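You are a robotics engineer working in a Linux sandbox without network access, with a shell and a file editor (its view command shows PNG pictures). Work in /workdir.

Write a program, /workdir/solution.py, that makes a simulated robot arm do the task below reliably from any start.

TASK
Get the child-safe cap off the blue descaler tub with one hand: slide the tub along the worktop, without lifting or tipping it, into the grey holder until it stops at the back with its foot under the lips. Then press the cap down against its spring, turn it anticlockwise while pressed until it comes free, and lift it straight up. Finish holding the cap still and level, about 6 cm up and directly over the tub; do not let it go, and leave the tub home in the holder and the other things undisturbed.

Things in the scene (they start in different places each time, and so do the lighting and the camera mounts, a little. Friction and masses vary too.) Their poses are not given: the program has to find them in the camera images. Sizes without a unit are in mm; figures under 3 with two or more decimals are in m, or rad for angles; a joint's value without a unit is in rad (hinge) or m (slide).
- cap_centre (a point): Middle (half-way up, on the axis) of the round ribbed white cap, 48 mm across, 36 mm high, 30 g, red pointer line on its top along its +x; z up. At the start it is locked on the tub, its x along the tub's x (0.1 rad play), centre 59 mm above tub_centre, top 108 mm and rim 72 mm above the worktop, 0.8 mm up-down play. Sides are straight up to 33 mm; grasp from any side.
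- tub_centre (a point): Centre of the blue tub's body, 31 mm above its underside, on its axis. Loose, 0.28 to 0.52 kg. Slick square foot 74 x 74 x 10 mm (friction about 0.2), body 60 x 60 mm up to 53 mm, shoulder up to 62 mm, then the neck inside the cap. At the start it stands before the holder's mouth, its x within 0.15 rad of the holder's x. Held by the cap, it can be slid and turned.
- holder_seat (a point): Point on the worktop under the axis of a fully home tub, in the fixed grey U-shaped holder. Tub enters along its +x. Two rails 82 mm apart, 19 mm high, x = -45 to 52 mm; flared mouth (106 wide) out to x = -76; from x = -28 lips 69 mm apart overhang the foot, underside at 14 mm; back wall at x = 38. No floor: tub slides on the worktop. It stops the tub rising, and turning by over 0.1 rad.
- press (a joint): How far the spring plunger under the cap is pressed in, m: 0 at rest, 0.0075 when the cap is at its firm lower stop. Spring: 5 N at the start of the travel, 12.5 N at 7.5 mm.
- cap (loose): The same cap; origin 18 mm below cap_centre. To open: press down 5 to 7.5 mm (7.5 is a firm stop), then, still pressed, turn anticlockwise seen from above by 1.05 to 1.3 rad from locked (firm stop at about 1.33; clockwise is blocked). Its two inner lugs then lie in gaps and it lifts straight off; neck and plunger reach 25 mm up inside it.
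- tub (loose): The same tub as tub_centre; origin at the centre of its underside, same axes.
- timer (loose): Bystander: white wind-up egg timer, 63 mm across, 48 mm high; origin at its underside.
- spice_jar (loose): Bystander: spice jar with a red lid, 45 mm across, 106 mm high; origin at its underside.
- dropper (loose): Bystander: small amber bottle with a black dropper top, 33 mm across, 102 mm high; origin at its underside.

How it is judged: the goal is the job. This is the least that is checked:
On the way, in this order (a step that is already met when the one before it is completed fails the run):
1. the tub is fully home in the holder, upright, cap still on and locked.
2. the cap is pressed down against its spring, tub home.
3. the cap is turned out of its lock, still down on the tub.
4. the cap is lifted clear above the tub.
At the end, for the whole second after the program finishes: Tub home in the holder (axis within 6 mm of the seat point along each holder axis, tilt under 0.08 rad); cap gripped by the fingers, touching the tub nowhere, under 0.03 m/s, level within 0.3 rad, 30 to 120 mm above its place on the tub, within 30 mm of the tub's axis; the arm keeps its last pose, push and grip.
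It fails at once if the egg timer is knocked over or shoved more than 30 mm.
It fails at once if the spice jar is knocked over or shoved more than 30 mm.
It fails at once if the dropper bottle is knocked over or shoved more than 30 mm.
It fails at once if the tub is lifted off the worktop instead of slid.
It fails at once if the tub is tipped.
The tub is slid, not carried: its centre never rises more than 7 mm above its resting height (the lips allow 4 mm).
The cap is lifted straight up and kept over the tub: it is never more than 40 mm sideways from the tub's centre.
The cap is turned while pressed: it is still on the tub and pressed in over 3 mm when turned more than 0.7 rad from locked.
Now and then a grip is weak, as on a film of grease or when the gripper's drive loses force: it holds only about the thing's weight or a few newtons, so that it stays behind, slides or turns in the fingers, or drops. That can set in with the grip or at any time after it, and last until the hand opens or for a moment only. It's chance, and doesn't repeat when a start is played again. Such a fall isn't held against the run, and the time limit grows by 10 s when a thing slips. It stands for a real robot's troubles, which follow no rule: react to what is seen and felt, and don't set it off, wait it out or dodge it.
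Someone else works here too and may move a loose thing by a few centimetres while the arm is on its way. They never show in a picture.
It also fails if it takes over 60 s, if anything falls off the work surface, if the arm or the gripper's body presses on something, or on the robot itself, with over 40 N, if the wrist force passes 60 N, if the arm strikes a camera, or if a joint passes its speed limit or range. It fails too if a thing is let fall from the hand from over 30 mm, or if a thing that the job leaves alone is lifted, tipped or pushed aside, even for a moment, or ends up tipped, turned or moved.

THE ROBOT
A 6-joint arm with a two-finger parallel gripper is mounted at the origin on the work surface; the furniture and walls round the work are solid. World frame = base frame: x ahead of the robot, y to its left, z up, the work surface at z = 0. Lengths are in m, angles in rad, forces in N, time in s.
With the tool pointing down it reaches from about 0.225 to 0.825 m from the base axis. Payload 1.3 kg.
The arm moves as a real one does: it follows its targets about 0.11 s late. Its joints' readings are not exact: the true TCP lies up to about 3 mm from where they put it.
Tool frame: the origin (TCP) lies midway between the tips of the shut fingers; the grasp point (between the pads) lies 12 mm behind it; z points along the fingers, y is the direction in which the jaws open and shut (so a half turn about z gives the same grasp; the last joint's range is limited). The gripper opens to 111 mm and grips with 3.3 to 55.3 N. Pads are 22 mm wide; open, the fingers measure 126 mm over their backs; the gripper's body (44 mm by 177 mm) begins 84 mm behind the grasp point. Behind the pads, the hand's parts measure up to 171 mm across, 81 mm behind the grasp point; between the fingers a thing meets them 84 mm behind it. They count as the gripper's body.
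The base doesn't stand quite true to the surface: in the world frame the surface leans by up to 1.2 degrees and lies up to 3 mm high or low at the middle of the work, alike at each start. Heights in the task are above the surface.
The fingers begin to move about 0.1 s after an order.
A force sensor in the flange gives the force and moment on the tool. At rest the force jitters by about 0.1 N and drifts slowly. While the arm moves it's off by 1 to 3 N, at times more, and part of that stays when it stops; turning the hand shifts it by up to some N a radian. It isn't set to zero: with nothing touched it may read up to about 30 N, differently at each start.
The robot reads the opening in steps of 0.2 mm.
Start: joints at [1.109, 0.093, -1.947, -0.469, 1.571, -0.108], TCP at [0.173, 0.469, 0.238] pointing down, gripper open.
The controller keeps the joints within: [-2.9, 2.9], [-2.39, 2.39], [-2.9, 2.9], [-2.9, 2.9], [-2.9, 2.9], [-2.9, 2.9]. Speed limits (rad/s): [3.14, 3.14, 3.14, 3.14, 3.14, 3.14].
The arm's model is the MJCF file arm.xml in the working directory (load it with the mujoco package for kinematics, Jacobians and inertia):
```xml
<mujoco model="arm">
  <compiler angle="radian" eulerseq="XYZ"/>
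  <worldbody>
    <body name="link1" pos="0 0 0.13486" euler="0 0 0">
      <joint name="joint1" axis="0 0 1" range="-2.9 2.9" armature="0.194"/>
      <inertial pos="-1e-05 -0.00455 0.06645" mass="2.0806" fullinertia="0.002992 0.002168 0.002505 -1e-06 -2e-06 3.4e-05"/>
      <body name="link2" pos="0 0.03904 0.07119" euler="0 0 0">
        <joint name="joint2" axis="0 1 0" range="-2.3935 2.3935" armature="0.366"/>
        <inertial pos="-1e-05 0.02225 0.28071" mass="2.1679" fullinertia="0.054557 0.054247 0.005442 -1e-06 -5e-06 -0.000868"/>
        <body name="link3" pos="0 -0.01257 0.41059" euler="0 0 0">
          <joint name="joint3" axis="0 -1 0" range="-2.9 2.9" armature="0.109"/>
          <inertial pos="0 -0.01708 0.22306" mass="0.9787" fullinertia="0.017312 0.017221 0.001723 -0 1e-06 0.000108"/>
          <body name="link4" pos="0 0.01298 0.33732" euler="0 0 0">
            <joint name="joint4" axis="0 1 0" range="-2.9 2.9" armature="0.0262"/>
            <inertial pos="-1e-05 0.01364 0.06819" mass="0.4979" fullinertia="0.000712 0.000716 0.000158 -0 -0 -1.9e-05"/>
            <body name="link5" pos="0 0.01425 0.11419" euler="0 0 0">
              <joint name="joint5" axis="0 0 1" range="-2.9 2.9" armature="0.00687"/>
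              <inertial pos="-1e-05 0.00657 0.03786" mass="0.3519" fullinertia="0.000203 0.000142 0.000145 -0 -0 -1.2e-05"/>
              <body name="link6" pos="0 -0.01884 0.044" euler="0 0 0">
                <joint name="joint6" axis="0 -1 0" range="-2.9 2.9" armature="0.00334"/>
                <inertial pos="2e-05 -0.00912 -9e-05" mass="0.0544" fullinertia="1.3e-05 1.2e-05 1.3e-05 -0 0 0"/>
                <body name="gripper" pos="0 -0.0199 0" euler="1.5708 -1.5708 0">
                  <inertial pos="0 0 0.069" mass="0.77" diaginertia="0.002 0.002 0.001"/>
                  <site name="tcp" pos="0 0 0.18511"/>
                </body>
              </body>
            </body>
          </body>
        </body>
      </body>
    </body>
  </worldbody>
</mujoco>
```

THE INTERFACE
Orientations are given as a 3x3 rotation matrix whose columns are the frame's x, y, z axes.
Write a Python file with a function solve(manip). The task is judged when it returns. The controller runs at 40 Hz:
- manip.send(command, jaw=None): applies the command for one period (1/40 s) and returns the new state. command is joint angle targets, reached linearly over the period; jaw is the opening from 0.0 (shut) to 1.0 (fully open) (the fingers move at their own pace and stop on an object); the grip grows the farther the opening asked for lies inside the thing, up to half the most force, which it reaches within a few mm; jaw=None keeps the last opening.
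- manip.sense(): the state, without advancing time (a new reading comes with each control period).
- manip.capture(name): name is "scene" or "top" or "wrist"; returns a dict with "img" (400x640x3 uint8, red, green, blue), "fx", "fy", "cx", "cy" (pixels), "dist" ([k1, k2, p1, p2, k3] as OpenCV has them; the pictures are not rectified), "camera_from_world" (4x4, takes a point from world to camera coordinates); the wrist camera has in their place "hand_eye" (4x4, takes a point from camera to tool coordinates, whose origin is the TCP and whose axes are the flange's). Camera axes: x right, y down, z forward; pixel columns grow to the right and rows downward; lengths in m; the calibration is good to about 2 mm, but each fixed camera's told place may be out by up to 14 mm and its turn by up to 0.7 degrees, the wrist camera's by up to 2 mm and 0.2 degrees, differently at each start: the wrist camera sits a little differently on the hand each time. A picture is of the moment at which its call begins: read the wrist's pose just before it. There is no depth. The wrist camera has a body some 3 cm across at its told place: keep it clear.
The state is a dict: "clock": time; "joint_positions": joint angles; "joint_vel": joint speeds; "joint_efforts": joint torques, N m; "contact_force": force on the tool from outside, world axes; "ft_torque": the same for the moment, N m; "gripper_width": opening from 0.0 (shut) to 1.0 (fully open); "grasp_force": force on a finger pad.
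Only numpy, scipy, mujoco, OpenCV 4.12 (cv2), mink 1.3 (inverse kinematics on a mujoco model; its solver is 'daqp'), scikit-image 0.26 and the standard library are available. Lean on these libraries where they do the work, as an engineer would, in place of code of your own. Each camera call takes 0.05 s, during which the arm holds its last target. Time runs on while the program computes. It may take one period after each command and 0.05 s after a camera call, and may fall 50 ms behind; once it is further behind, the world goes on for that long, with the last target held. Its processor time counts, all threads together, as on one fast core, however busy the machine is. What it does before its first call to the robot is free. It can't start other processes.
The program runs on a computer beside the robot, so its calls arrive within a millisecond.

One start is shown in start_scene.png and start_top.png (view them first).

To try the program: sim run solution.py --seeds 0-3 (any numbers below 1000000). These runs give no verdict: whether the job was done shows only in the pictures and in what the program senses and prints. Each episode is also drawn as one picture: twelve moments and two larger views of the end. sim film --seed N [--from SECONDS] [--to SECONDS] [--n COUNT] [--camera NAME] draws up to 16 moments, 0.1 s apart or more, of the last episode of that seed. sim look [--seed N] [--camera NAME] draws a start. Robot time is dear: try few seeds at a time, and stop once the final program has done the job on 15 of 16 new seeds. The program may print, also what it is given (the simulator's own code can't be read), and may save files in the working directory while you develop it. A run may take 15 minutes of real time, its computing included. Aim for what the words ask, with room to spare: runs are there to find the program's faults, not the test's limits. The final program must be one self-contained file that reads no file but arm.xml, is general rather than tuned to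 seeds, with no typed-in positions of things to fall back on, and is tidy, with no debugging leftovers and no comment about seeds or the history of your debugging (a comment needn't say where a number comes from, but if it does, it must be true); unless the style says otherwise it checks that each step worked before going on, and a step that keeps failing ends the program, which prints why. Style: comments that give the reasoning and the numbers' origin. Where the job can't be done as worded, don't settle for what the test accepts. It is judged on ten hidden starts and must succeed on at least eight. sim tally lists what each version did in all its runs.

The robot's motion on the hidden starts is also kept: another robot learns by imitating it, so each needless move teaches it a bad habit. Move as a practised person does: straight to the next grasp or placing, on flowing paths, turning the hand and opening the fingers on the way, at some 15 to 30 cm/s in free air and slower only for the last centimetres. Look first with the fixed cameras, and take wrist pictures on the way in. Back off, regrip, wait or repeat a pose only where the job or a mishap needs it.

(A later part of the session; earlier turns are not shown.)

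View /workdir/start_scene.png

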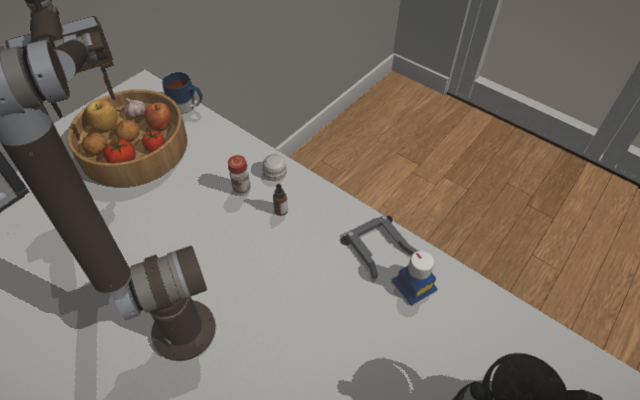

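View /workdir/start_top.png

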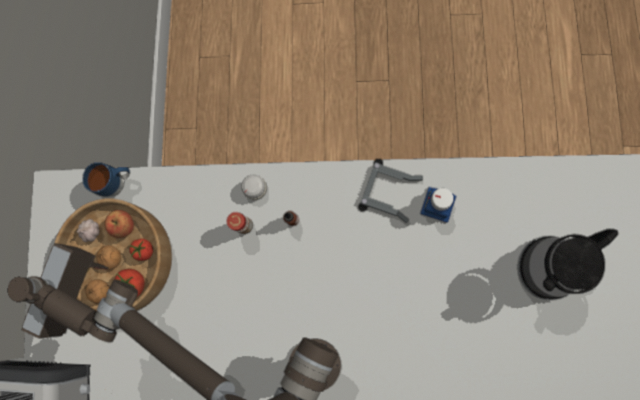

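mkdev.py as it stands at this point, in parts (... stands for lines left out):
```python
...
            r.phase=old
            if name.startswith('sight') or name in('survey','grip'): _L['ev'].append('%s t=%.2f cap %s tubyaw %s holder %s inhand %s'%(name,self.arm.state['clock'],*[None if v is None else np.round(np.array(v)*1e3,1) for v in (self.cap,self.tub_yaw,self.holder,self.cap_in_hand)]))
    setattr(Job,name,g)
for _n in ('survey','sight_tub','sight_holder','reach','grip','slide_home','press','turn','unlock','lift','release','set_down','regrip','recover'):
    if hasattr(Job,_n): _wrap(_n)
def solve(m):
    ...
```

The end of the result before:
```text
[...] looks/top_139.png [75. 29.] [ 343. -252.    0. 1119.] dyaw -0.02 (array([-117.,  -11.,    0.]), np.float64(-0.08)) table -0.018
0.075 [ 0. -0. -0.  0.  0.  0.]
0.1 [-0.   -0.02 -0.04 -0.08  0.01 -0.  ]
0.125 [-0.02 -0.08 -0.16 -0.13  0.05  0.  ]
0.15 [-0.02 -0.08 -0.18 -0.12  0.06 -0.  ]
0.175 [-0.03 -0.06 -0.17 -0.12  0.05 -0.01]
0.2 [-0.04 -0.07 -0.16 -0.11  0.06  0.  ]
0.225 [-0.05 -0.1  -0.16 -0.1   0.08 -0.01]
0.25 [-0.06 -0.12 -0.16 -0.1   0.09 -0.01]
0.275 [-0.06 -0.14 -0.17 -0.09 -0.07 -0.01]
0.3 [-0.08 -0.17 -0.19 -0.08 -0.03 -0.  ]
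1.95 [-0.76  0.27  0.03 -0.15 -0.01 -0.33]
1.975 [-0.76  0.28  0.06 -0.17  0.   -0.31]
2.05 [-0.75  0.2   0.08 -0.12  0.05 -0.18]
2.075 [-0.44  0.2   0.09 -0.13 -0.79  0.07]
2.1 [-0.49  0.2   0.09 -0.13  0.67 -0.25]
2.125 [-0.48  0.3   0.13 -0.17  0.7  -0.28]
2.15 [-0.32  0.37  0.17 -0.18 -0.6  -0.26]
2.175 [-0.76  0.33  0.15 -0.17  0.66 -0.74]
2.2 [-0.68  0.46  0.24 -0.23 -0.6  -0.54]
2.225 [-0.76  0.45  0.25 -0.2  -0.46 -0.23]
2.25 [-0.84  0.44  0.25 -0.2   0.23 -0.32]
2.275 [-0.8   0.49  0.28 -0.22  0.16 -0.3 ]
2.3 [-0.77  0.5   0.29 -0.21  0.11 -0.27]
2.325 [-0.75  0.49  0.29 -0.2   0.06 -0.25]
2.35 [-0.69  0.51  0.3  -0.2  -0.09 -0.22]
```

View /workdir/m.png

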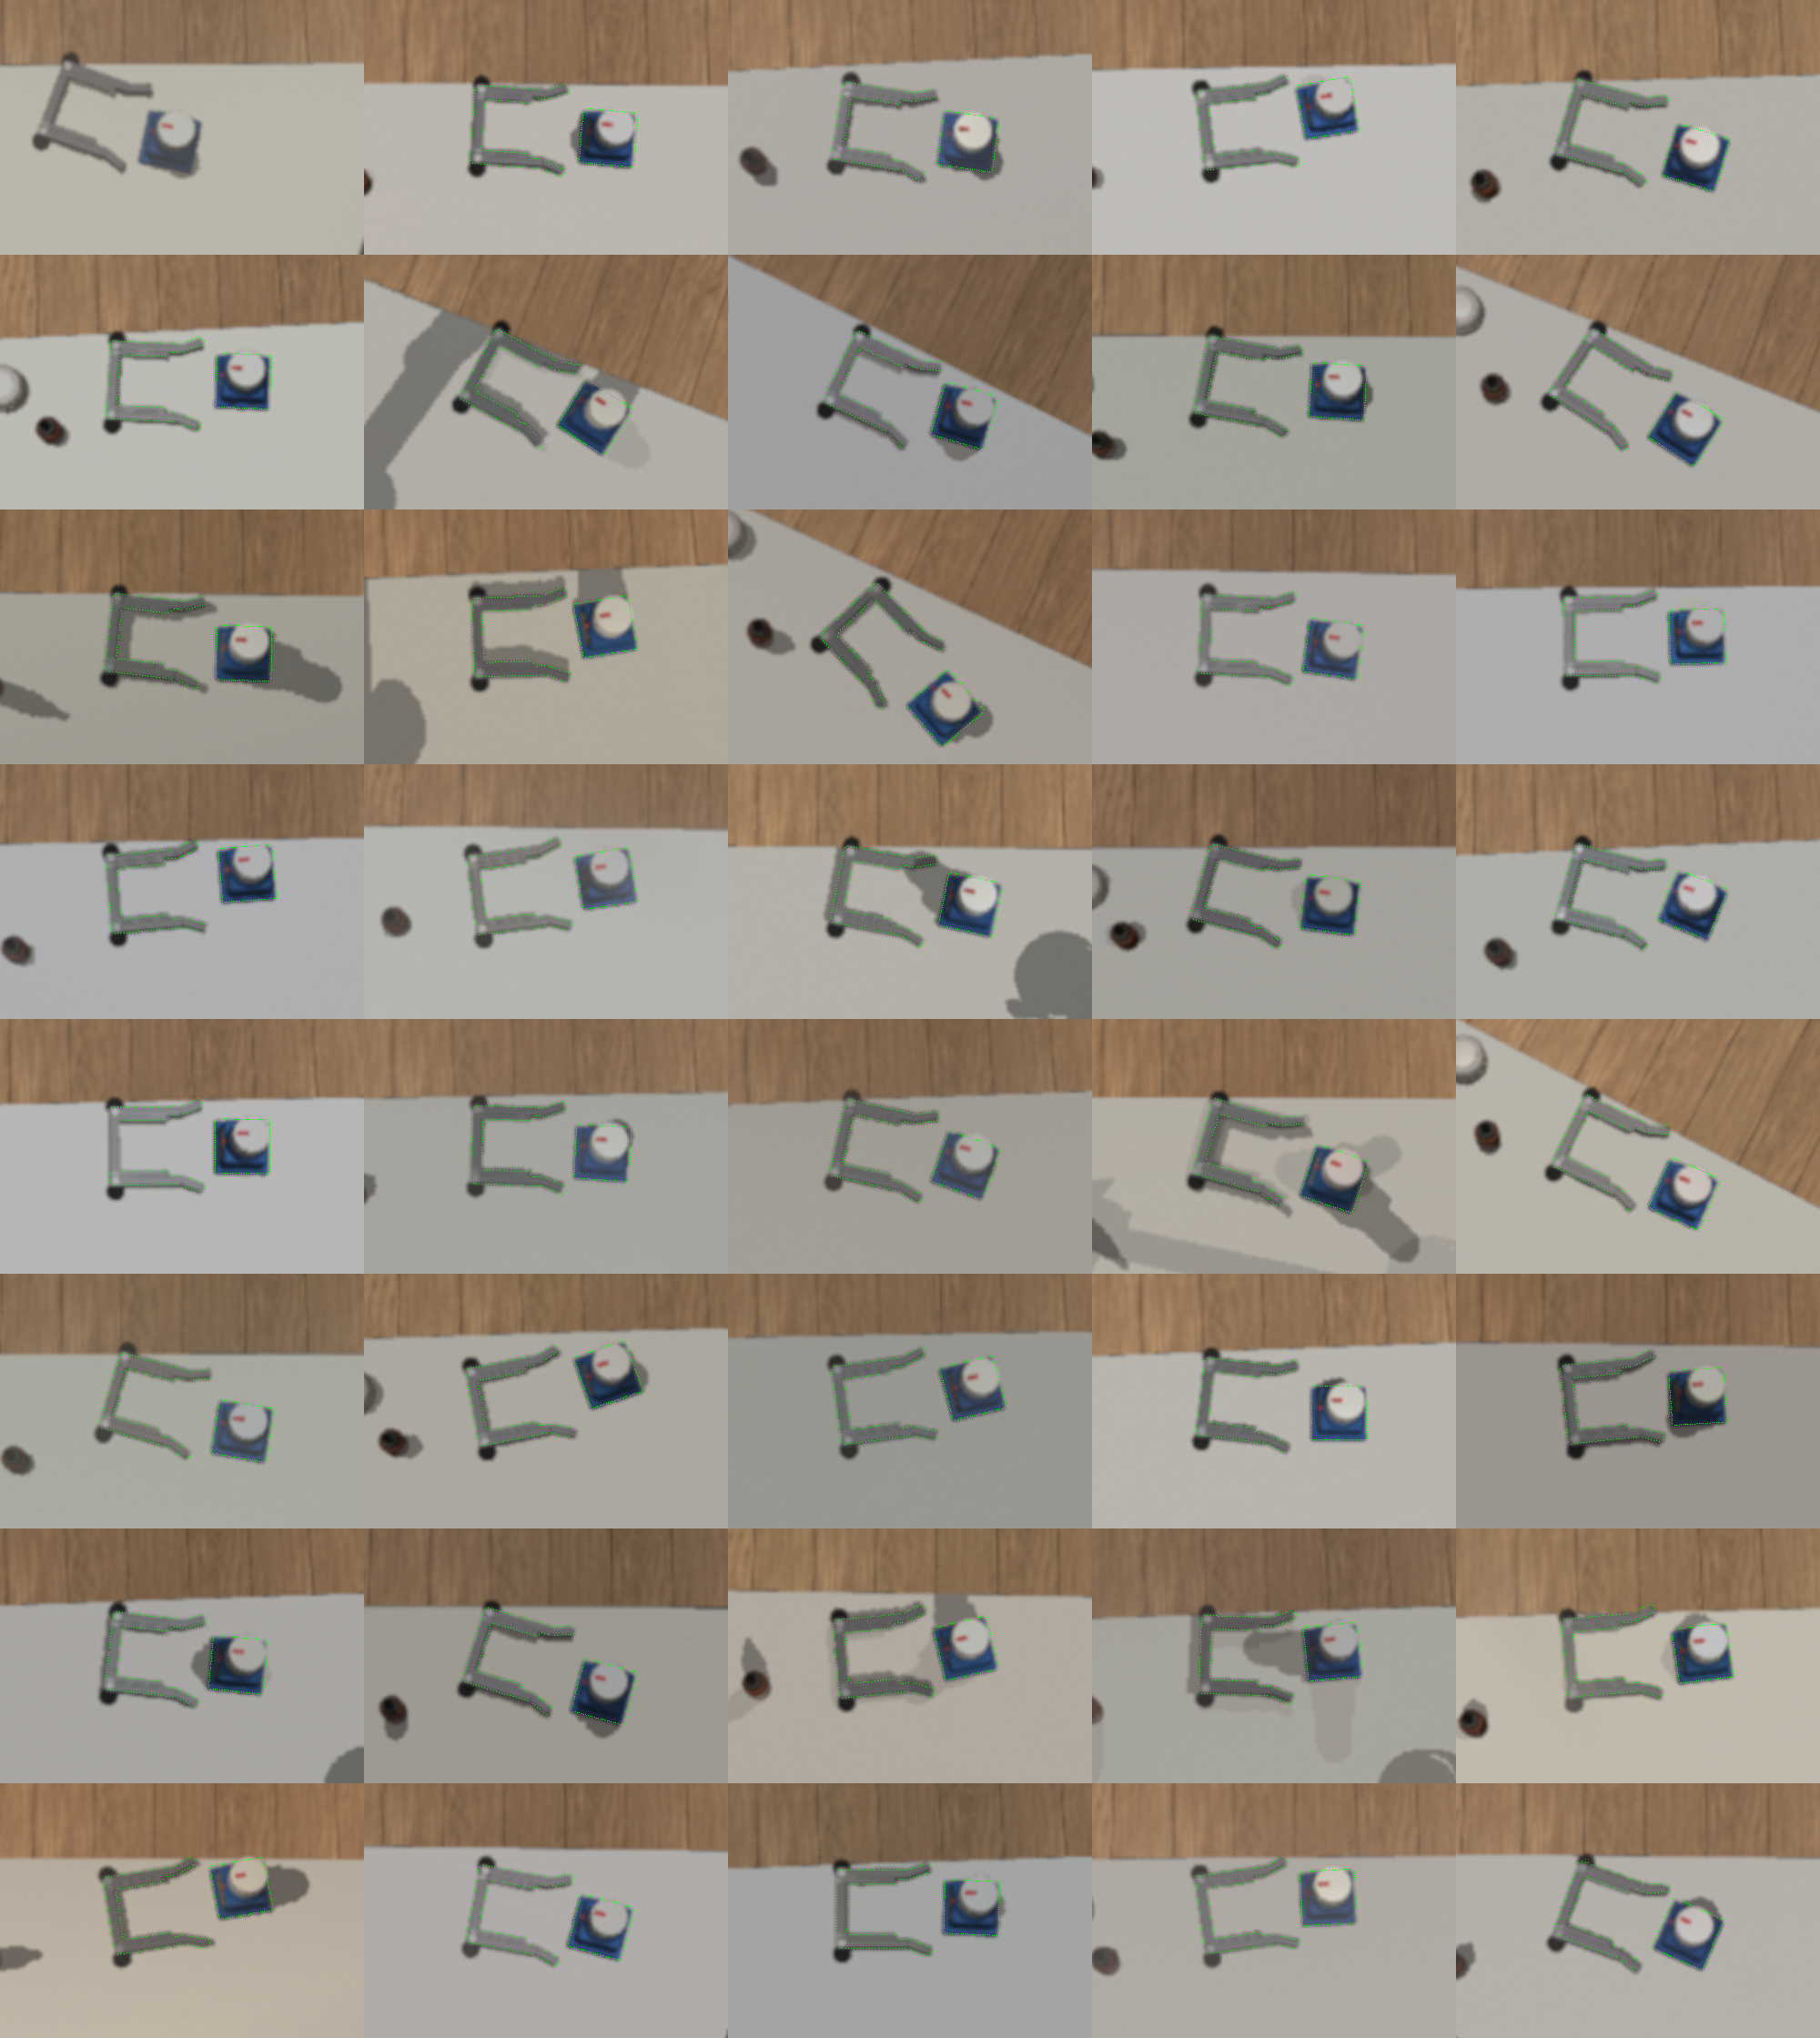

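```bash
cd /workdir; cat > ed.py <<'E'
s=open('solution.py').read()
def rep(a,b):
    global s
    assert s.count(a)==1,(s.count(a),a); s=s.replace(a,b)
rep('''BLUE, RED = 0.07, 0.12      # colour ratios well above those of the grey worktop and the white cap''',
'''BLUE, RED = 0.04, 0.08      # colour ratios above those of any grey, yet met by the tub under glare''')
rep('''        red, green, blue = (channel.astype(np.float32) for channel in cv2.split(shot["img"]))
''','''        # The lamps' tint is taken out by making the bright, nearly grey pixels (the worktop) grey.
        pixels = shot["img"][::8, ::8].reshape(-1, 3).astype(np.float32)
        pixels = pixels[pixels.min(1) >= 0.75 * pixels.max(1)]
        tint = pixels[pixels[:, 1] >= np.median(pixels[:, 1])].mean(0)
        red, green, blue = (channel.astype(np.float32) * gain
                            for channel, gain in zip(cv2.split(shot["img"]), tint.mean() / tint))
''')
rep('''LAG = 0.11

# ---- Sizes read off wrist pictures ----
''','''LAG = 0.11

# ---- Measured in trial runs: sizes from wrist pictures, the lever from the force sensor ----
SENSOR_LEVER = 0.20         # moment at the flange per newton of sideways force on the cap
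''')
rep('''JAW_CLEAR = 0.072 / JAW_SPAN    # 12 mm of air on each side of the cap''','''JAW_CLEAR = 0.080 / JAW_SPAN    # 16 mm of air on each side of the cap''')
rep('''WALL_FORCE = 5.5        # above friction (1.5 N) plus the sensor's error in motion (3 N)
''','''WALL_FORCE = 1.5        # rise in drag that means the back wall; more would tilt the tub
JAM_FORCE = 8.0         # over twice the drag of the heaviest tub
''')
rep('''OPEN_ANGLE = 1.19       # middle of the range from 1.05 rad to the stop at 1.33
''','''OPEN_ANGLE = 1.21       # from the holder's x: over 1.05 even if the tub turns its 0.1 rad along
''')
rep('ATTEMPTS = 5','ATTEMPTS = 5            # grips, the first included')
i=s.index('# ---------------------------------------------------------------- moving and feeling')
s=s[:i]+'''# ---------------------------------------------------------------- moving and feeling

def blends(duration):
    """An eased 0-to-1 ramp, one value per control period."""
    count = max(1, round(duration / PERIOD))
    return ease(np.arange(1, count + 1) / count)


class Arm:
    """Steers the downward-pointing hand by pose, and reads the wrist sensor against a tare."""

    def __init__(self, manip):
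        self.manip = manip
        self.config = mink.Configuration(mujoco.MjModel.from_xml_path("arm.xml"))
        self.task = mink.FrameTask("tcp", "site", position_cost=1.0, orientation_cost=1.0)
        self.readings = deque(maxlen=3)
        self.jaw = 1.0
        self.take(manip.sense())
        self.tare()
        self.target = self.pose.copy()
        self.joints = np.array(self.state["joint_positions"])
        # The hand starts a little off vertical; this difference is faded out as it sets off.
        self.lean = self.joints - self.inverse(self.target)

    def take(self, state):
        self.state = state
        self.config.update(np.array(state["joint_positions"]))
        self.tool = self.config.get_transform_frame_to_world("tcp", "site").as_matrix()
        self.pose = np.r_[self.tool[:3, 3], np.arctan2(self.tool[1, 0], self.tool[0, 0])]
        # The sensor's offset turns with the hand, so readings are kept in tool axes.
        self.readings.append(np.array([state["contact_force"], state["ft_torque"]]) @ self.tool[:3, :3])

    def tare(self):
        self.bias = np.mean(self.readings, 0)

    @property
    def force(self):
        """Force on the hand in world axes.

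        The sideways part comes from the moments, which err by about 0.3 N in these terms
        where the force readings err by 3 N.
        """
        force, moment = (np.mean(self.readings, 0) - self.bias) @ self.tool[:3, :3].T
        return np.array([-moment[1] / SENSOR_LEVER, moment[0] / SENSOR_LEVER, force[2]])

    @property
    def opening(self):
        return self.state["gripper_width"] * JAW_SPAN

    def inverse(self, pose):
        pointing_down = mink.SO3.from_matrix(rot_z(pose[3]) @ np.diag([1.0, -1.0, -1.0]))
        self.task.set_target(mink.SE3.from_rotation_and_translation(pointing_down, pose[:3]))
        self.config.update(self.joints)
        for _ in range(2):
            self.config.integrate_inplace(mink.solve_ik(self.config, [self.task], 1.0, "daqp", 1e-6), 1.0)
        return self.config.q.copy()

    def step(self, target):
        """One control period."""
        self.target = np.array(target)
        self.lean *= 0.93
        self.joints = self.inverse(self.target) + self.lean
        self.take(self.manip.send(self.joints, self.jaw))

    def hold(self, duration):
        for _ in blends(duration):
            self.step(self.target)

    def move(self, goal, duration):
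        start = self.target
        for blend in blends(duration):
            self.step(start + blend * (goal - start))

    def give_way(self):
        """This period's sideways shift of the target that lets a side load die away.

        The arm yields about 0.5 mm per N, so 2.5 mm/s per N takes some 0.2 s: safely above its lag.
        """
        return np.r_[0.0025 * excess(self.force[:2], 0.5) * PERIOD, 0, 0]

    def look(self, camera="wrist"):
        self.take(self.manip.sense())
        return View(self.manip.capture(camera), self.tool)


# ---------------------------------------------------------------- the job

class Job:
    def __init__(self, arm):
        self.arm = arm
        self.cap = None             # pose of the cap's top face when last seen
        self.cap_in_hand = None     # the same in the frame of the hand's pose, while it is gripped
        self.holder = None          # pose of the seat
        self.tub_yaw = None
        self.surface = 0.0          # height of the worktop
        self.sightings = []         # sight lines to the cap
        self.neck = None            # (x, y) of the tub's axis once it is home
        self.unlocked = False

    def run(self):
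        self.survey()
        get_round_cap = self.reach
        for _ in range(ATTEMPTS):
            try:
                get_round_cap()
                self.grip()
                if self.neck is None:
                    self.slide_home()
                if not self.unlocked:
                    self.press()
                    self.turn()
                self.lift()
                return
            except Mishap as mishap:
                print(f"Mishap at {self.arm.state['clock']:.1f} s: {mishap}.")
                self.set_down()
                get_round_cap = self.reach_again
        raise Failure(f"the job went wrong with each of {ATTEMPTS} grips")

    # ---- Looking

    def survey(self):
        """Rough poses from a fixed camera: good to 3 cm, enough to set off."""
        for camera in ("top", "scene"):
            view = self.arm.look(camera)
            cap = find_cap_on_tub(view, CAP_TOP)
            tub = None if cap is None else fit_tub(view, raised(cap, -CAP_TOP))
            if tub is None:
                continue
            # The tub stands before the mouth, so the seat is at least 76 + 37 mm ahead of it.
            holder = find_holder(view, np.r_[place(tub, [0.155, 0, 0]), tub[3]], 0.065, 0.3, 0.002)
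            if holder is not None:
                self.cap, self.tub_yaw, self.holder = raised(tub, CAP_TOP), tub[3], holder
                return
        raise Failure("the fixed cameras do not show the tub and its holder")

    def sight_holder(self, view):
        holder = find_holder(view, np.r_[self.holder[:2], self.surface, self.holder[3]], 0.04, 0.04, 0.0015)
        if holder is not None:
            self.holder = holder
        return holder is not None

    def sight_tub(self, view):
        """Update cap and tub from a wrist picture; sight lines from several places give the height."""
        cap = find_cap_on_tub(view, self.surface + CAP_TOP)
        if cap is None:
            return False
        self.sightings.append((view.centre, cap[:3]))
        point, miss = triangulate(self.sightings, cap[2])
        if miss > 0.002 or abs(point[2] - CAP_TOP) > 0.010:     # someone has moved the tub
            self.sightings, point = self.sightings[-1:], cap[:3]
        self.cap, self.surface = np.r_[point, cap[3]], point[2] - CAP_TOP
        tub = fit_tub(view, raised(self.cap, -CAP_TOP))
        self.tub_yaw = cap[3] if tub is None else tub[3]
        return True

    def sight_loose_cap(self):
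        """Find the cap on the tub after the hand has let go of it."""
        view = self.arm.look()
        if self.neck is None:
            self.sightings = []
            return self.sight_tub(view)
        cap = find_cap_on_axis(view, np.r_[self.neck, self.surface + CAP_TOP])
        if cap is not None:
            self.cap = cap
        return cap is not None

    def held_cap(self):
        """Where the cap's top is if it has not slipped in the fingers."""
        return np.r_[place(self.arm.pose, self.cap_in_hand[:3]), self.arm.pose[3] + self.cap_in_hand[3]]

    def grip_pose(self):
        """Jaws in line with the pointer, which leaves the last joint ample room for the turn."""
        return np.r_[self.cap[:2], self.cap[2] - GRIP_DEPTH, wrap(self.cap[3] - np.pi / 2)]

    # ---- Checks

    def check_grip(self):
        if abs(self.arm.opening - 2 * CAP_RADIUS) > 0.005:
            raise Mishap("the fingers are not on the cap")
        if self.arm.state["grasp_force"] < 12:      # a sound grip reads 28 N
            raise Mishap("the grip is weak")

    def check_clear(self):
        if self.arm.force[2] > 12:
            raise Mishap("a finger came down on something")

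    # ---- Steps

    def reach(self):
        """One curve over the bystanders and down round the cap, steered by wrist pictures."""
        arm = self.arm
        start, planned = arm.target, self.grip_pose()
        # A cubic Bezier curve with both inner points 11 cm above the grip: it passes well over
        # the bystanders and is nearly vertical by the time the fingers are level with the cap.
        t = np.linspace(0, 1, 400)[:, None]
        curve = (1 - t) ** 3 * start + 3 * t * (1 - t) * raised(planned, 0.11) + t ** 3 * planned
        along = np.r_[0, np.cumsum(np.linalg.norm(np.diff(curve[:, :3], axis=0), axis=1))]
        looks = [0.27, 0.14, 0.04]      # path left at each picture; the last is just above the cap
        done, speed, holder_seen = 0.0, 0.0, False
        shift, drift, wanted = np.zeros((3, 4))
        while done < along[-1] or np.abs(wanted[:3]).max() > 0.0005:
            left = along[-1] - done
            if looks and left < looks[0]:
                looks.pop(0)
                view = arm.look()
                tub_seen = self.sight_tub(view)
                if looks or not holder_seen:    # low down, a finger hides part of the holder
                    holder_seen |= self.sight_holder(view)
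                if not looks:
                    arm.tare()
                    if not holder_seen:
                        raise Failure("the wrist camera does not show the holder")
                    if not tub_seen:
                        raise Mishap("the wrist camera does not show the cap")
            # Corrections are blended in by a critically damped filter, so the path has no kinks.
            wanted = self.grip_pose() - planned - shift
            drift += (64 * wanted - 16 * drift) * PERIOD
            shift += drift * PERIOD
            limit = min(CRUISE, np.sqrt(2 * 0.17 * left) + 0.004)
            if left < 0.06 and np.linalg.norm(wanted[:2]) > 0.012:      # get over a moved cap first
                limit = 0.0
            speed += np.clip(limit - speed, -0.8 * PERIOD, 0.6 * PERIOD)
            done = min(done + speed * PERIOD, along[-1])
            arm.step(np.array([np.interp(done, along, axis) for axis in curve.T]) + shift)
            if not looks:
                self.check_clear()
                if np.linalg.norm(wanted[:2]) < 0.004:
                    arm.jaw = JAW_CLEAR

    def grip(self):
        """Close on the cap and see how it sits in the hand."""
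        arm = self.arm
        arm.jaw = 0.030 / JAW_SPAN      # well inside the cap, for the full grip
        for _ in blends(1.0):
            arm.step(arm.target)
            if arm.opening > 2 * CAP_RADIUS + 0.008:    # the last moments with nothing touched
                arm.tare()
            if arm.state["grasp_force"] > 22:
                break
        self.check_grip()
        cap = find_cap_near(arm.look(), np.r_[arm.pose[:2], self.cap[2:]], 0.009)
        if cap is None:
            raise Mishap("the cap is not between the pads")
        self.cap = cap
        self.cap_in_hand = np.r_[local(arm.pose, cap[:3]), wrap(cap[3] - arm.pose[3])]

    def slide_home(self):
        """Line the tub up while setting off, and slide it in until the back wall is felt."""
        arm, holder = self.arm, self.holder
        start = arm.target
        x0, y0, _ = local(holder, self.cap[:3])
        swing = wrap(holder[3] - self.tub_yaw)
        # A tub far off the centre line is brought part of the way across before it goes forward.
        lining_up = max(0.6, abs(y0) / 0.035, abs(swing) / 0.35)
        x, speed, give, clock = x0, 0.0, np.zeros(3), 0.0
        drags = deque(maxlen=round(0.5 / PERIOD))
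        while True:
            clock += PERIOD
            force = arm.force @ rot_z(holder[3])
            drags.append(-force[0])
            to_go = HOME_X - local(holder, self.held_cap()[:3])[0]
            if to_go < 0.003 and drags[-1] > min(drags) + WALL_FORCE:
                break
            if drags[-1] > JAM_FORCE:
                if to_go < 0.005:
                    break
                raise Mishap(f"the tub stuck {to_go * 1e3:.0f} mm short of the seat")
            if to_go < -0.010:
                raise Mishap("the back wall was not felt")
            self.check_grip()
            limit = np.clip(np.sqrt(2 * 0.2 * max(HOME_X - x, 0)), TOUCH_SPEED, SLIDE_SPEED)
            speed = min(speed + 0.25 * PERIOD, limit) if clock > lining_up - 0.6 else 0.0
            x += speed * PERIOD
            # Yield to the rails, and follow the leaning worktop by keeping a light load on it.
            give[1] += 0.004 * excess(force[1], 1.5) * PERIOD
            give[2] = np.clip(give[2] + 0.0008 * (force[2] - SLIDE_LOAD) * PERIOD, -0.004, 0.004)
            blend = ease(clock / lining_up)
            arm.step(start + np.r_[rot_z(holder[3]) @ ([x - x0, -y0 * blend, 0] + give), swing * blend])
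        self.neck = self.held_cap()[:2]

    def press(self):
        """Push the cap down to its lower stop, letting the push against the back wall die away."""
        arm = self.arm
        top, speed = arm.pose[2], 0.0
        while True:
            travel, load = top - arm.pose[2], arm.force[2]
            # The travel guards against a reading that is too high; a half-turned cap has less of it.
            if load > PRESS_FORCE + (0 if travel > 0.0065 else 5):
                return
            if travel > 0.014 or (travel > 0.007 and load < 5):
                raise Mishap("the fingers slid down the cap")
            if top - arm.target[2] > 0.030:
                raise Mishap("the cap does not go down")
            self.check_grip()
            speed = min(speed + 0.15 * PERIOD, 0.025 if load < 9 else TOUCH_SPEED)
            arm.step(raised(arm.target, -speed * PERIOD) + arm.give_way())

    def turn(self):
        """Turn the pressed cap to where its lugs are free, and see that it came along."""
        arm = self.arm
        first_yaw = arm.target[3]
        angle = OPEN_ANGLE - wrap(self.held_cap()[3] - self.holder[3])
        for blend in blends(0.4 + abs(angle) / 1.3):
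            arm.step(np.r_[arm.target[:3], first_yaw + blend * angle] + arm.give_way())
            self.check_grip()
            if arm.force[2] < 5:
                raise Mishap("the cap slid up in the fingers")
        arm.hold(PERIOD)
        cap = find_cap_near(arm.look(), self.held_cap(), 0.009)
        if cap is None or wrap(cap[3] - self.holder[3]) < OPEN_ANGLE - 0.06:
            raise Mishap("the cap did not turn with the fingers")
        self.neck, self.unlocked = cap[:2], True
        self.cap_in_hand = np.r_[local(arm.pose, cap[:3]), wrap(cap[3] - arm.pose[3])]

    def lift(self):
        """Straight up from where the hand really is, then see that the cap is still well held."""
        arm = self.arm
        start, plumb = arm.target, arm.pose
        rise = self.surface + CAP_TOP + LIFT_HEIGHT - self.cap_in_hand[2] - start[2]
        # Pressing bends the arm, so target and hand differ. The sideways part of that
        # difference is given back as the load comes off, over the first 15 mm.
        sag, give = np.r_[(plumb - start)[:2], 0, 0], np.zeros(4)
        for blend in blends(1.3):
            give += arm.give_way()
            arm.step(raised(start, blend * rise) + sag * min(blend * rise / 0.015, 1) + give)
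            self.check_grip()
            if arm.force[2] < -8:       # more than the heaviest tub and the sensor's error
                self.unlocked = False
                raise Mishap("the cap is caught on the tub")
        arm.hold(2 * LAG)
        self.check_grip()
        held = self.held_cap()
        cap = find_cap_near(arm.look(), held, 0.002)
        if cap is None or abs(wrap(cap[3] - held[3])) > 0.15:
            raise Mishap("the cap has slipped in the fingers")

    # ---- Recovery

    def set_down(self):
        """Take the load off the hand, put a lifted cap back on its plunger, and let go."""
        arm = self.arm
        arm.move(arm.pose, 0.2)
        if self.cap_in_hand is not None and arm.opening > 2 * CAP_RADIUS - 0.005:
            resting = self.surface + CAP_TOP - self.cap_in_hand[2]
            speed = 0.0
            while arm.target[2] > resting + 0.001 and arm.force[2] < 4:
                speed = min(speed + 0.3 * PERIOD, 0.05)
                arm.step(raised(arm.target, -speed * PERIOD) + arm.give_way())
            arm.hold(LAG)
        self.cap_in_hand = None
        arm.jaw = JAW_CLEAR
        for _ in blends(1.0):
            arm.step(arm.target)
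            if arm.opening > JAW_CLEAR * JAW_SPAN - 0.008:
                break

    def reach_again(self):
        """Put the open fingers round the cap anew, rising above it only if they have to."""
        arm = self.arm
        above = self.surface + CAP_TOP + 0.030
        seen = self.sight_loose_cap()
        if not seen or np.linalg.norm(self.cap[:2] - arm.pose[:2]) > 0.012:
            arm.move(np.r_[arm.target[:2], max(above, arm.target[2]), arm.target[3]], 0.6)
            arm.jaw = 1.0
            arm.hold(LAG)
            if not self.sight_loose_cap():
                raise Failure("the cap is no longer to be seen on the tub")
            goal = self.grip_pose()
            arm.move(np.r_[goal[:2], arm.target[2], goal[3]], 0.7)
            arm.jaw = JAW_CLEAR
        arm.tare()
        start, goal = arm.target, self.grip_pose()
        for blend in blends(0.25 + max(np.linalg.norm((goal - start)[:3]) / 0.1, abs(goal[3] - start[3]) / 1.5)):
            arm.step(start + blend * (goal - start))
            self.check_clear()


def solve(manip):
    cv2.setNumThreads(1)    # all threads' time is counted, so more of them gain nothing
    try:
        Job(Arm(manip)).run()
        print("Done: the tub is home and the cap is held above it.")
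    except Failure as failure:
        print(f"Stopped: {failure}.")
'''
rep('''def fit_edges(''','''def find_cap_on_axis(view, place_on_tub):
    """Pose of the top face of a cap that sits on the neck at an unknown height, or None."""
    best, least = None, 0.006
    for cap in find_pointers(view, place_on_tub[2]):
        slope = (cap[:3] - view.centre)[:2] / (cap[2] - view.centre[2])
        # From fully pressed to perched on the plunger.
        height = np.clip(slope @ (place_on_tub - cap[:3])[:2] / (slope @ slope), -0.008, 0.028)
        cap = cap + np.r_[slope * height, height, 0]
        gap = np.linalg.norm((cap[:3] - place_on_tub)[:2])
        if gap < least:
            best, least = cap, gap
    return best


def fit_edges(''')
open('solution.py','w').write(s)
E
python ed.py; sed -i "s/'set_down','regrip'/'set_down','reach_again','sight_loose_cap'/" mkdev.py; python a3.py | awk '{print $1,$2,$3,$4,$NF}' | column -c 200; python mkdev.py; sim run dev.py --seeds 111; python show.py $(ls data/r_*|tail -1) 3 | grep -v '^reach'
```

View /workdir/m.png

```text
seed 111: ran (11.78 s, 0.06 s of it while the program computed)
  peaks (forces smoothed over 0.04 s; joint_speed as a share of its limit): {'wrist_N': 17.1, 'joint_speed': 0.53}
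  printed:
    Done: the tub is home and the cap is held above it.
    data/r_1799218860.593.pkl
seed 111 drawn, picture: /workdir/pics/film_8_111.png
1 run
survey t=0.00 cap [ 430.5 -339.4  108.  1695.1] tubyaw 1695.1 holder [ 420.8 -211.6    0.  1554.7] inhand None
sight_tub t=2.56 cap [ 429.6 -324.3  108.  1711.4] tubyaw 1703.0 holder [ 420.8 -211.6    0.  1554.7] inhand None
sight_holder t=2.56 cap [ 429.6 -324.3  108.  1711.4] tubyaw 1703.0 holder [ 421.3 -194.3   -0.  1568.7] inhand None
sight_tub t=3.08 cap [ 429.5 -320.7  112.2 1717. ] tubyaw 1709.5 holder [ 421.3 -194.3   -0.  1568.7] inhand None
sight_holder t=3.08 cap [ 429.5 -320.7  112.2 1717. ] tubyaw 1709.5 holder [ 420.5 -195.5    4.2 1570.4] inhand None
sight_tub t=3.71 cap [ 429.3 -320.5  112.7 1718.5] tubyaw 1705.0 holder [ 420.5 -195.5    4.2 1570.4] inhand None
grip t=4.68 cap [ 429.  -321.8  112.7 1714.9] tubyaw 1705.0 holder [ 420.5 -195.5    4.2 1570.4] inhand [  -0.3   -0.7   25.8 1569. ]
grip   4.41 [ 428.9 -321.1   87.5   14.6] [ 0.5  0.7 -0.9  0.2] F [ 0.5  0.2 -0.4] M [-1.6 -0.3  1.4] w79.9 g0
grip   4.48 [ 429.  -321.2   87.    14.6] [ 0.4  0.7 -0.3  0.2] F [ 0.1  0.1 -0.2] M [ 0.1 -0.3  0.1] w76.5 g0
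grip   4.56 [ 429.  -321.3   87.    14.6] [ 0.3  0.8 -0.3  0.2] F [-0.1  0.2 -0. ] M [ 2.2 -1.6  1.2] w66.6 g0
grip   4.63 [ 429.  -321.2   86.9   14.6] [ 0.3  0.8 -0.2  0.2] F [-0.  -0.3 -0.3] M [ 0.4 -1.9  2. ] w55.0 g0
slide_ 4.76 [ 429.1 -321.1   86.8   14.6] [ 0.2  0.7 -0.2  0.2] F [ 0.2 -0.  -0.2] M [ 1.3 -1.7  0.8] w47.7 g28
slide_ 4.83 [ 429.1 -321.1   86.8   14.6] [-0.1  2.1 -0.4 -0.3] F [ 0.1 -0.4 -0.3] M [-4.3 -3.7  1.8] w47.7 g28
slide_ 4.91 [ 428.9 -320.9   86.8   14.3] [-0.9  4.8 -0.5 -1.6] F [ 0.5 -0.8  0.9] M [-12.3 -12.3   0.8] w47.7 g28
slide_ 4.98 [ 428.5 -320.5   86.8   13. ] [-2.1  8.6 -0.5 -2.9] F [ 0.8 -3.2  3. ] M [-40.2 -18.1   1.4] w47.7 g28
slide_ 5.06 [ 427.4 -318.4   86.6   10.8] [-2.9 12.1 -0.3 -3.9] F [ 1.6 -4.4  5.1] M [-61.1 -17.5   0.5] w47.7 g28
slide_ 5.13 [ 425.4 -313.2   86.1    8.1] [-2.7 14.   0.4 -3.9] F [ 0.6 -3.8  4.5] M [-54.1 -12.7   1.3] w47.7 g28
slide_ 5.21 [ 423.4 -306.9   86.1    5.2] [-2.  15.9  0.6 -3.1] F [ 2.  -3.9  4.5] M [-53.4 -11.3   2.4] w47.7 g28
slide_ 5.28 [ 421.8 -299.2   86.1    2.9] [-0.9 16.4  0.8 -1.5] F [ 1.5 -4.1  4.1] M [-50.9  -4.5   0.6] w47.7 g28
slide_ 5.36 [ 420.9 -291.    86.1    1.6] [-0.  16.5  0.9 -0.3] F [ 0.7 -3.5  4.1] M [-54.1  -3.6   1.6] w47.7 g28
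slide_ 5.43 [ 420.4 -282.    86.1    1.2] [  0.5  15.7   1.    0.1] F [-0.1 -2.7  3.3] M [-52.2  -1.8   0.2] w47.7 g28
slide_ 5.51 [ 420.4 -272.3   86.2    1.1] [  0.4  14.2   1.    0.2] F [ 0.6 -2.5  3. ] M [-48.8  -1.5   2.4] w47.7 g28
slide_ 5.58 [ 420.4 -262.9   86.2    1.2] [  0.5  13.1   1.    0.1] F [ 1.4 -2.4  3.9] M [-45.6  -1.8   0.9] w47.7 g28
slide_ 5.66 [ 420.3 -253.7   86.1    1.2] [  0.6  12.1   1.2   0.1] F [ 2.7 -3.7  2.7] M [-41.2  -2.    2.4] w47.7 g28
slide_ 5.73 [ 420.2 -244.7   86.1    1.3] [  0.7  11.4   1.3   0. ] F [ 0.5 -2.9  1.4] M [-39.8  -1.    1.6] w47.7 g28
slide_ 5.81 [ 420.1 -236.    86.     1.3] [ 0.8 10.9  1.4 -0. ] F [ 1.2 -1.5  1.5] M [-37.3  -1.9   1.9] w47.7 g28
slide_ 5.88 [ 420.  -227.5   86.     1.4] [ 0.9 10.4  1.4 -0.1] F [ 0.3 -1.5  0.1] M [-42.2   0.6   0.5] w47.7 g28
slide_ 5.96 [ 420.1 -219.1   85.9    1.4] [ 0.9  9.   1.3 -0.1] F [ 0.5 -2.5 -1.1] M [-31.    0.3   1.8] w47.7 g28
slide_ 6.03 [ 420.1 -211.7   85.8    1.4] [ 0.8  7.3  1.2 -0.1] F [ 0.6 -1.2 -0.6] M [-27.2  -0.3   1.2] w47.7 g28
slide_ 6.11 [ 420.2 -205.5   85.8    1.4] [ 0.7  5.8  1.1 -0.1] F [ 1.6 -0.5 -0.7] M [-23.4   0.1   0.3] w47.7 g28
slide_ 6.18 [ 420.3 -200.5   85.8    1.4] [ 0.6  4.2  1.  -0.1] F [ 1.  -1.4 -1. ] M [-22.2   0.6   1.7] w47.7 g28
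slide_ 6.26 [ 420.4 -196.8   85.9    1.4] [ 0.5  2.8  0.7 -0.1] F [-0.2 -0.9 -1.3] M [-21.9  -0.3   1.1] w47.7 g28
slide_ 6.33 [ 420.6 -194.3   86.     1.4] [ 0.3  1.4  0.4 -0.1] F [ 0.1 -1.6 -1.6] M [-21.4  -0.2   2.3] w47.7 g28
slide_ 6.41 [ 420.7 -193.    86.     1.3] [ 0.2  0.9  0.2 -0. ] F [ 0.8 -1.2 -1.3] M [-22.3   0.4   3. ] w47.7 g28
slide_ 6.48 [ 420.6 -192.6   86.     1.3] [ 0.3  1.4 -0.   0. ] F [ 0.3 -2.2 -1.1] M [-32.    4.    3.4] w47.7 g28
slide_ 6.56 [ 420.4 -192.3   86.     1.2] [ 0.5  2.1 -0.2  0.1] F [ 0.2 -2.1 -0.9] M [-41.4  10.5   0.9] w47.7 g28
slide_ 6.63 [ 420.3 -191.8   86.     1.1] [ 0.6  2.5 -0.3  0.2] F [-0.4 -2.1 -0.7] M [-45.9  16.7   0.3] w47.7 g28
slide_ 6.71 [ 420.3 -191.4   86.     1.1] [ 0.7  2.9 -0.5  0.2] F [-0.1 -2.9 -0.5] M [-54.4  24.    1.4] w47.7 g28
press  6.78 [ 420.3 -190.9   86.     1.1] [ 0.6  2.4 -0.9  0.2] F [-0.4 -3.4 -0.1] M [-60.2  31.2  -0.8] w47.7 g28
press  6.86 [ 420.3 -190.6   86.     1.1] [ 0.4  1.7 -1.9  0.2] F [-0.4 -3.6 -0. ] M [-62.9  31.3  -1.9] w47.7 g28
press  6.93 [ 420.3 -190.5   86.     1.1] [ 0.1  1.1 -3.8  0.2] F [-0.7 -3.4 -0.1] M [-64.1  40.4  -2.4] w47.7 g28
press  7.01 [ 420.6 -190.5   86.     1.1] [-0.5  0.6 -5.7  0.2] F [-1.3 -3.4  0.8] M [-62.5  51.7  -3.4] w47.7 g28
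press  7.08 [ 421.3 -191.6   85.5    1.3] [-1.6  1.2 -7.   0. ] F [-2.6 -3.5  4.3] M [-65.9  74.9  -2.7] w47.7 g28
press  7.16 [ 421.9 -191.7   84.     1.4] [-2.8  0.7 -7.4 -0.1] F [-3.  -3.8  6.1] M [-66.1  75.2  -1.3] w47.7 g28
press  7.23 [ 421.9 -191.7   82.4    1.6] [-3.5  0.2 -7.7 -0.3] F [-4.  -3.2  7.2] M [-59.7  87.    0.4] w47.7 g28
press  7.31 [ 422.  -191.7   80.8    1.7] [-4.2 -0.2 -8.  -0.4] F [-3.2 -2.6  8.9] M [-44.6  90.2   1.2] w47.7 g28
press  7.38 [ 422.  -191.8   79.4    1.8] [-5.  -0.5 -8.1 -0.5] F [-3.9 -1.7 10.1] M [-31.7  94.9  -1.2] w47.7 g28
press  7.46 [ 422.  -191.8   78.3    1.8] [-5.8 -0.7 -7.9 -0.5] F [-4.2 -1.1 11.9] M [-22.  92.  -1.] w47.7 g28
turn   7.53 [ 422.2 -191.8   78.1    1.9] [-6.9 -0.7 -8.3 -0.5] F [-5.8  0.3 15.2] M [  3.1 117.9  -1.3] w47.7 g28
turn   7.61 [ 422.4 -191.9   78.1    1.9] [-8.  -0.7 -8.3 -0.2] F [-4.5  0.2 15.6] M [ 2.  98.9 -2.7] w47.7 g28
turn   7.68 [ 422.4 -191.8   78.1    2.3] [-8.9 -0.7 -8.3  1.2] F [-2.6 -0.3 14.7] M [-7.4 66.4 -3.9] w47.7 g28
turn   7.76 [ 422.4 -191.8   78.2    3.8] [-9.4 -0.7 -8.4  3.5] F [-0.9 -1.1 14.4] M [-15.7  34.8  -3.6] w47.7 g28
turn   7.83 [ 422.4 -191.8   78.2    6.8] [-9.7 -0.8 -8.4  6.3] F [-0.7 -1.1 13.9] M [-14.6  27.1  -5.1] w47.7 g28
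turn   7.91 [ 422.3 -191.9   78.2   11.8] [-9.7 -0.8 -8.4  9.3] F [-0.4 -0.8 13.1] M [-14.   27.8  -5.7] w47.7 g28
turn   7.98 [ 422.2 -192.    78.2   18.9] [-9.8 -0.7 -8.4 12.1] F [-0.9 -2.4 13.8] M [-11.3  30.4  -5.2] w47.7 g28
turn   8.06 [ 422.2 -192.1   78.2   27.9] [-10.   -0.7  -8.4  14.4] F [-2.2 -1.2 12.2] M [-12.5  25.9  -4.5] w47.7 g28
turn   8.13 [ 422.2 -192.    78.2   38.5] [-10.1  -0.7  -8.5  16.1] F [-2.1 -0.6 11.6] M [-11.6  19.4  -5.4] w47.7 g28
turn   8.21 [ 422.1 -192.1   78.2   50.2] [-10.1  -0.7  -8.5  17.1] F [-1.5 -2.6 14.2] M [-9.  25.  -4.8] w47.7 g28
turn   8.28 [ 422.1 -192.3   78.3   62.5] [-10.2  -0.5  -8.5  17. ] F [-2.7 -2.5 13.5] M [-11.1  18.3  -6.9] w47.7 g28
turn   8.36 [ 422.1 -192.2   78.3   74.8] [-10.4  -0.6  -8.5  16.1] F [-3.3 -2.8 12.4] M [-10.5  13.4  -5.3] w47.7 g28
turn   8.43 [ 422.  -192.4   78.3   86.4] [-10.3  -0.5  -8.5  14.5] F [-4.3 -1.9 12.7] M [-11.6  18.6  -5.6] w47.7 g28
turn   8.51 [ 422.  -192.5   78.3   96.8] [-10.4  -0.4  -8.5  12.1] F [-2.5 -4.3 12.5] M [-12.5  13.9  -5.9] w47.7 g28
turn   8.58 [ 422.1 -192.5   78.4  105.5] [-10.4  -0.5  -8.6   9.2] F [-3.6 -4.6 12. ] M [-11.5   9.3  -4.9] w47.7 g28
turn   8.66 [ 422.1 -192.4   78.4  112.2] [-10.4  -0.5  -8.6   6.2] F [-3.8 -4.5 12.6] M [-10.   12.3  -5.1] w47.7 g28
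turn   8.73 [ 422.  -192.5   78.4  116.7] [-10.4  -0.4  -8.6   3.4] F [-4.1 -4.2 13.1] M [-10.2  12.   -7.4] w47.7 g28
turn   8.81 [ 422.  -192.6   78.4  119.5] [-10.4  -0.4  -8.6   1.1] F [-4.  -5.1 12.5] M [-9.  12.9 -6.1] w47.7 g28
lift   8.93 [ 422.  -192.6   78.4  121. ] [-10.4  -0.3  -8.6  -0.4] F [-4.5 -4.9 12.8] M [-11.2  10.7  -7.3] w47.7 g28
lift   9.01 [ 422.  -192.6   78.4  121.2] [-10.2  -0.4  -8.3  -0.6] F [-4.5 -4.8 12.9] M [-11.1  11.4  -8.8] w47.7 g28
lift   9.08 [ 422.  -192.6   78.4  121.2] [-9.4 -0.3 -7.  -0.6] F [-4.7 -4.8 13.1] M [-10.8  10.   -8.6] w47.7 g28
lift   9.16 [ 422.  -192.6   78.4  121.2] [-7.6 -0.3 -4.5 -0.6] F [-4.2 -5.1 13.4] M [-17.1   0.6  -8.2] w47.7 g28
lift   9.23 [ 421.9 -192.5   78.6  121.2] [-4.8 -0.4 -0.9 -0.5] F [-2.5 -6.5  9.9] M [-32.3 -27.1  -7.9] w47.7 g28
lift   9.31 [ 421.7 -192.5   80.   120.9] [-0.7 -0.5  3.2 -0.3] F [-2.4 -6.8  8.4] M [-48.4 -35.1  -8.5] w47.7 g28
lift   9.38 [ 421.6 -192.4   82.   120.8] [ 0.7 -0.9  7.7 -0.2] F [-4.7 -6.8  5.4] M [-50.4  18.8  -5.6] w47.7 g28
lift   9.46 [ 421.5 -192.2   85.9  120.7] [ 0.9 -1.5 11.5 -0.1] F [-3.  -8.7 -0.2] M [-73.7 -16.8  -5.5] w47.7 g28
lift   9.53 [ 420.2 -189.1   89.5  120.8] [ 2.2 -5.1 16.1 -0.2] F [-3.  -5.6 -3.1] M [-25.8 -23.7  -4.5] w47.7 g28
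lift   9.61 [ 420.4 -189.4   96.9  120.8] [ 2.1 -5.  16.9 -0.2] F [-3.5 -6.2 -2.3] M [-33.5 -24.3  -1.5] w47.7 g28
lift   9.68 [ 420.7 -189.3  104.9  120.8] [ 2.  -5.3 16.9 -0.2] F [-4.2 -5.3 -1.5] M [-12.1  -4.7  -1. ] w47.7 g28
lift   9.76 [ 421.3 -186.6  112.2  121. ] [ 1.3 -8.  17.  -0.4] F [-3.2 -2.9 -1.6] M [10.1 -4.9 -0.2] w47.7 g28
lift   9.83 [ 421.7 -186.4  119.8  121.1] [ 0.9 -8.2 15.7 -0.5] F [-2.7 -4.2 -0.6] M [ 6.6 -7.2 -3.1] w47.7 g28
lift   9.91 [ 421.4 -187.3  126.4  121.1] [ 1.3 -7.3 13.9 -0.5] F [-3.6 -3.3 -0.5] M [ 5.1 -7.9 -2.4] w47.7 g28
lift   9.98 [ 421.4 -187.9  132.3  121.1] [ 1.2 -6.7 11.5 -0.5] F [-3.8 -3.4 -1.2] M [ 5.7 -7.2 -1.7] w47.7 g28
lift   10.06 [ 422.1 -189.5  138.   121.1] [ 0.6 -5.1  7.9 -0.5] F [-3.6 -3.9 -1.3] M [ 6.9 -6.4 -1.7] w47.7 g28
lift   10.13 [ 422.7 -190.5  142.   121.1] [-0.  -4.2  4.7 -0.5] F [-4.1 -4.  -0.4] M [ 7.7 -7.2 -0.4] w47.7 g28
lift   10.21 [ 423.  -191.1  144.3  121.1] [-0.3 -3.5  2.6 -0.5] F [-3.5 -3.9 -0.2] M [ 4.1 -6.7 -0.4] w47.7 g28
lift   10.28 [ 423.1 -191.5  145.3  121.1] [-0.5 -3.1  1.5 -0.5] F [-3.7 -4.  -1. ] M [ 5.6 -7.5 -2.2] w47.7 g28
lift   10.36 [ 423.1 -192.2  145.8  121. ] [-0.4 -2.5  1.  -0.4] F [-4.1 -3.7 -1. ] M [ 7.7 -5.9 -2.1] w47.7 g28
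lift   10.43 [ 422.9 -192.9  146.1  120.9] [-0.3 -1.8  0.7 -0.3] F [-4.5 -3.9 -1. ] M [ 5.7 -7.6 -1.8] w47.7 g28
bash: column: command not found
```

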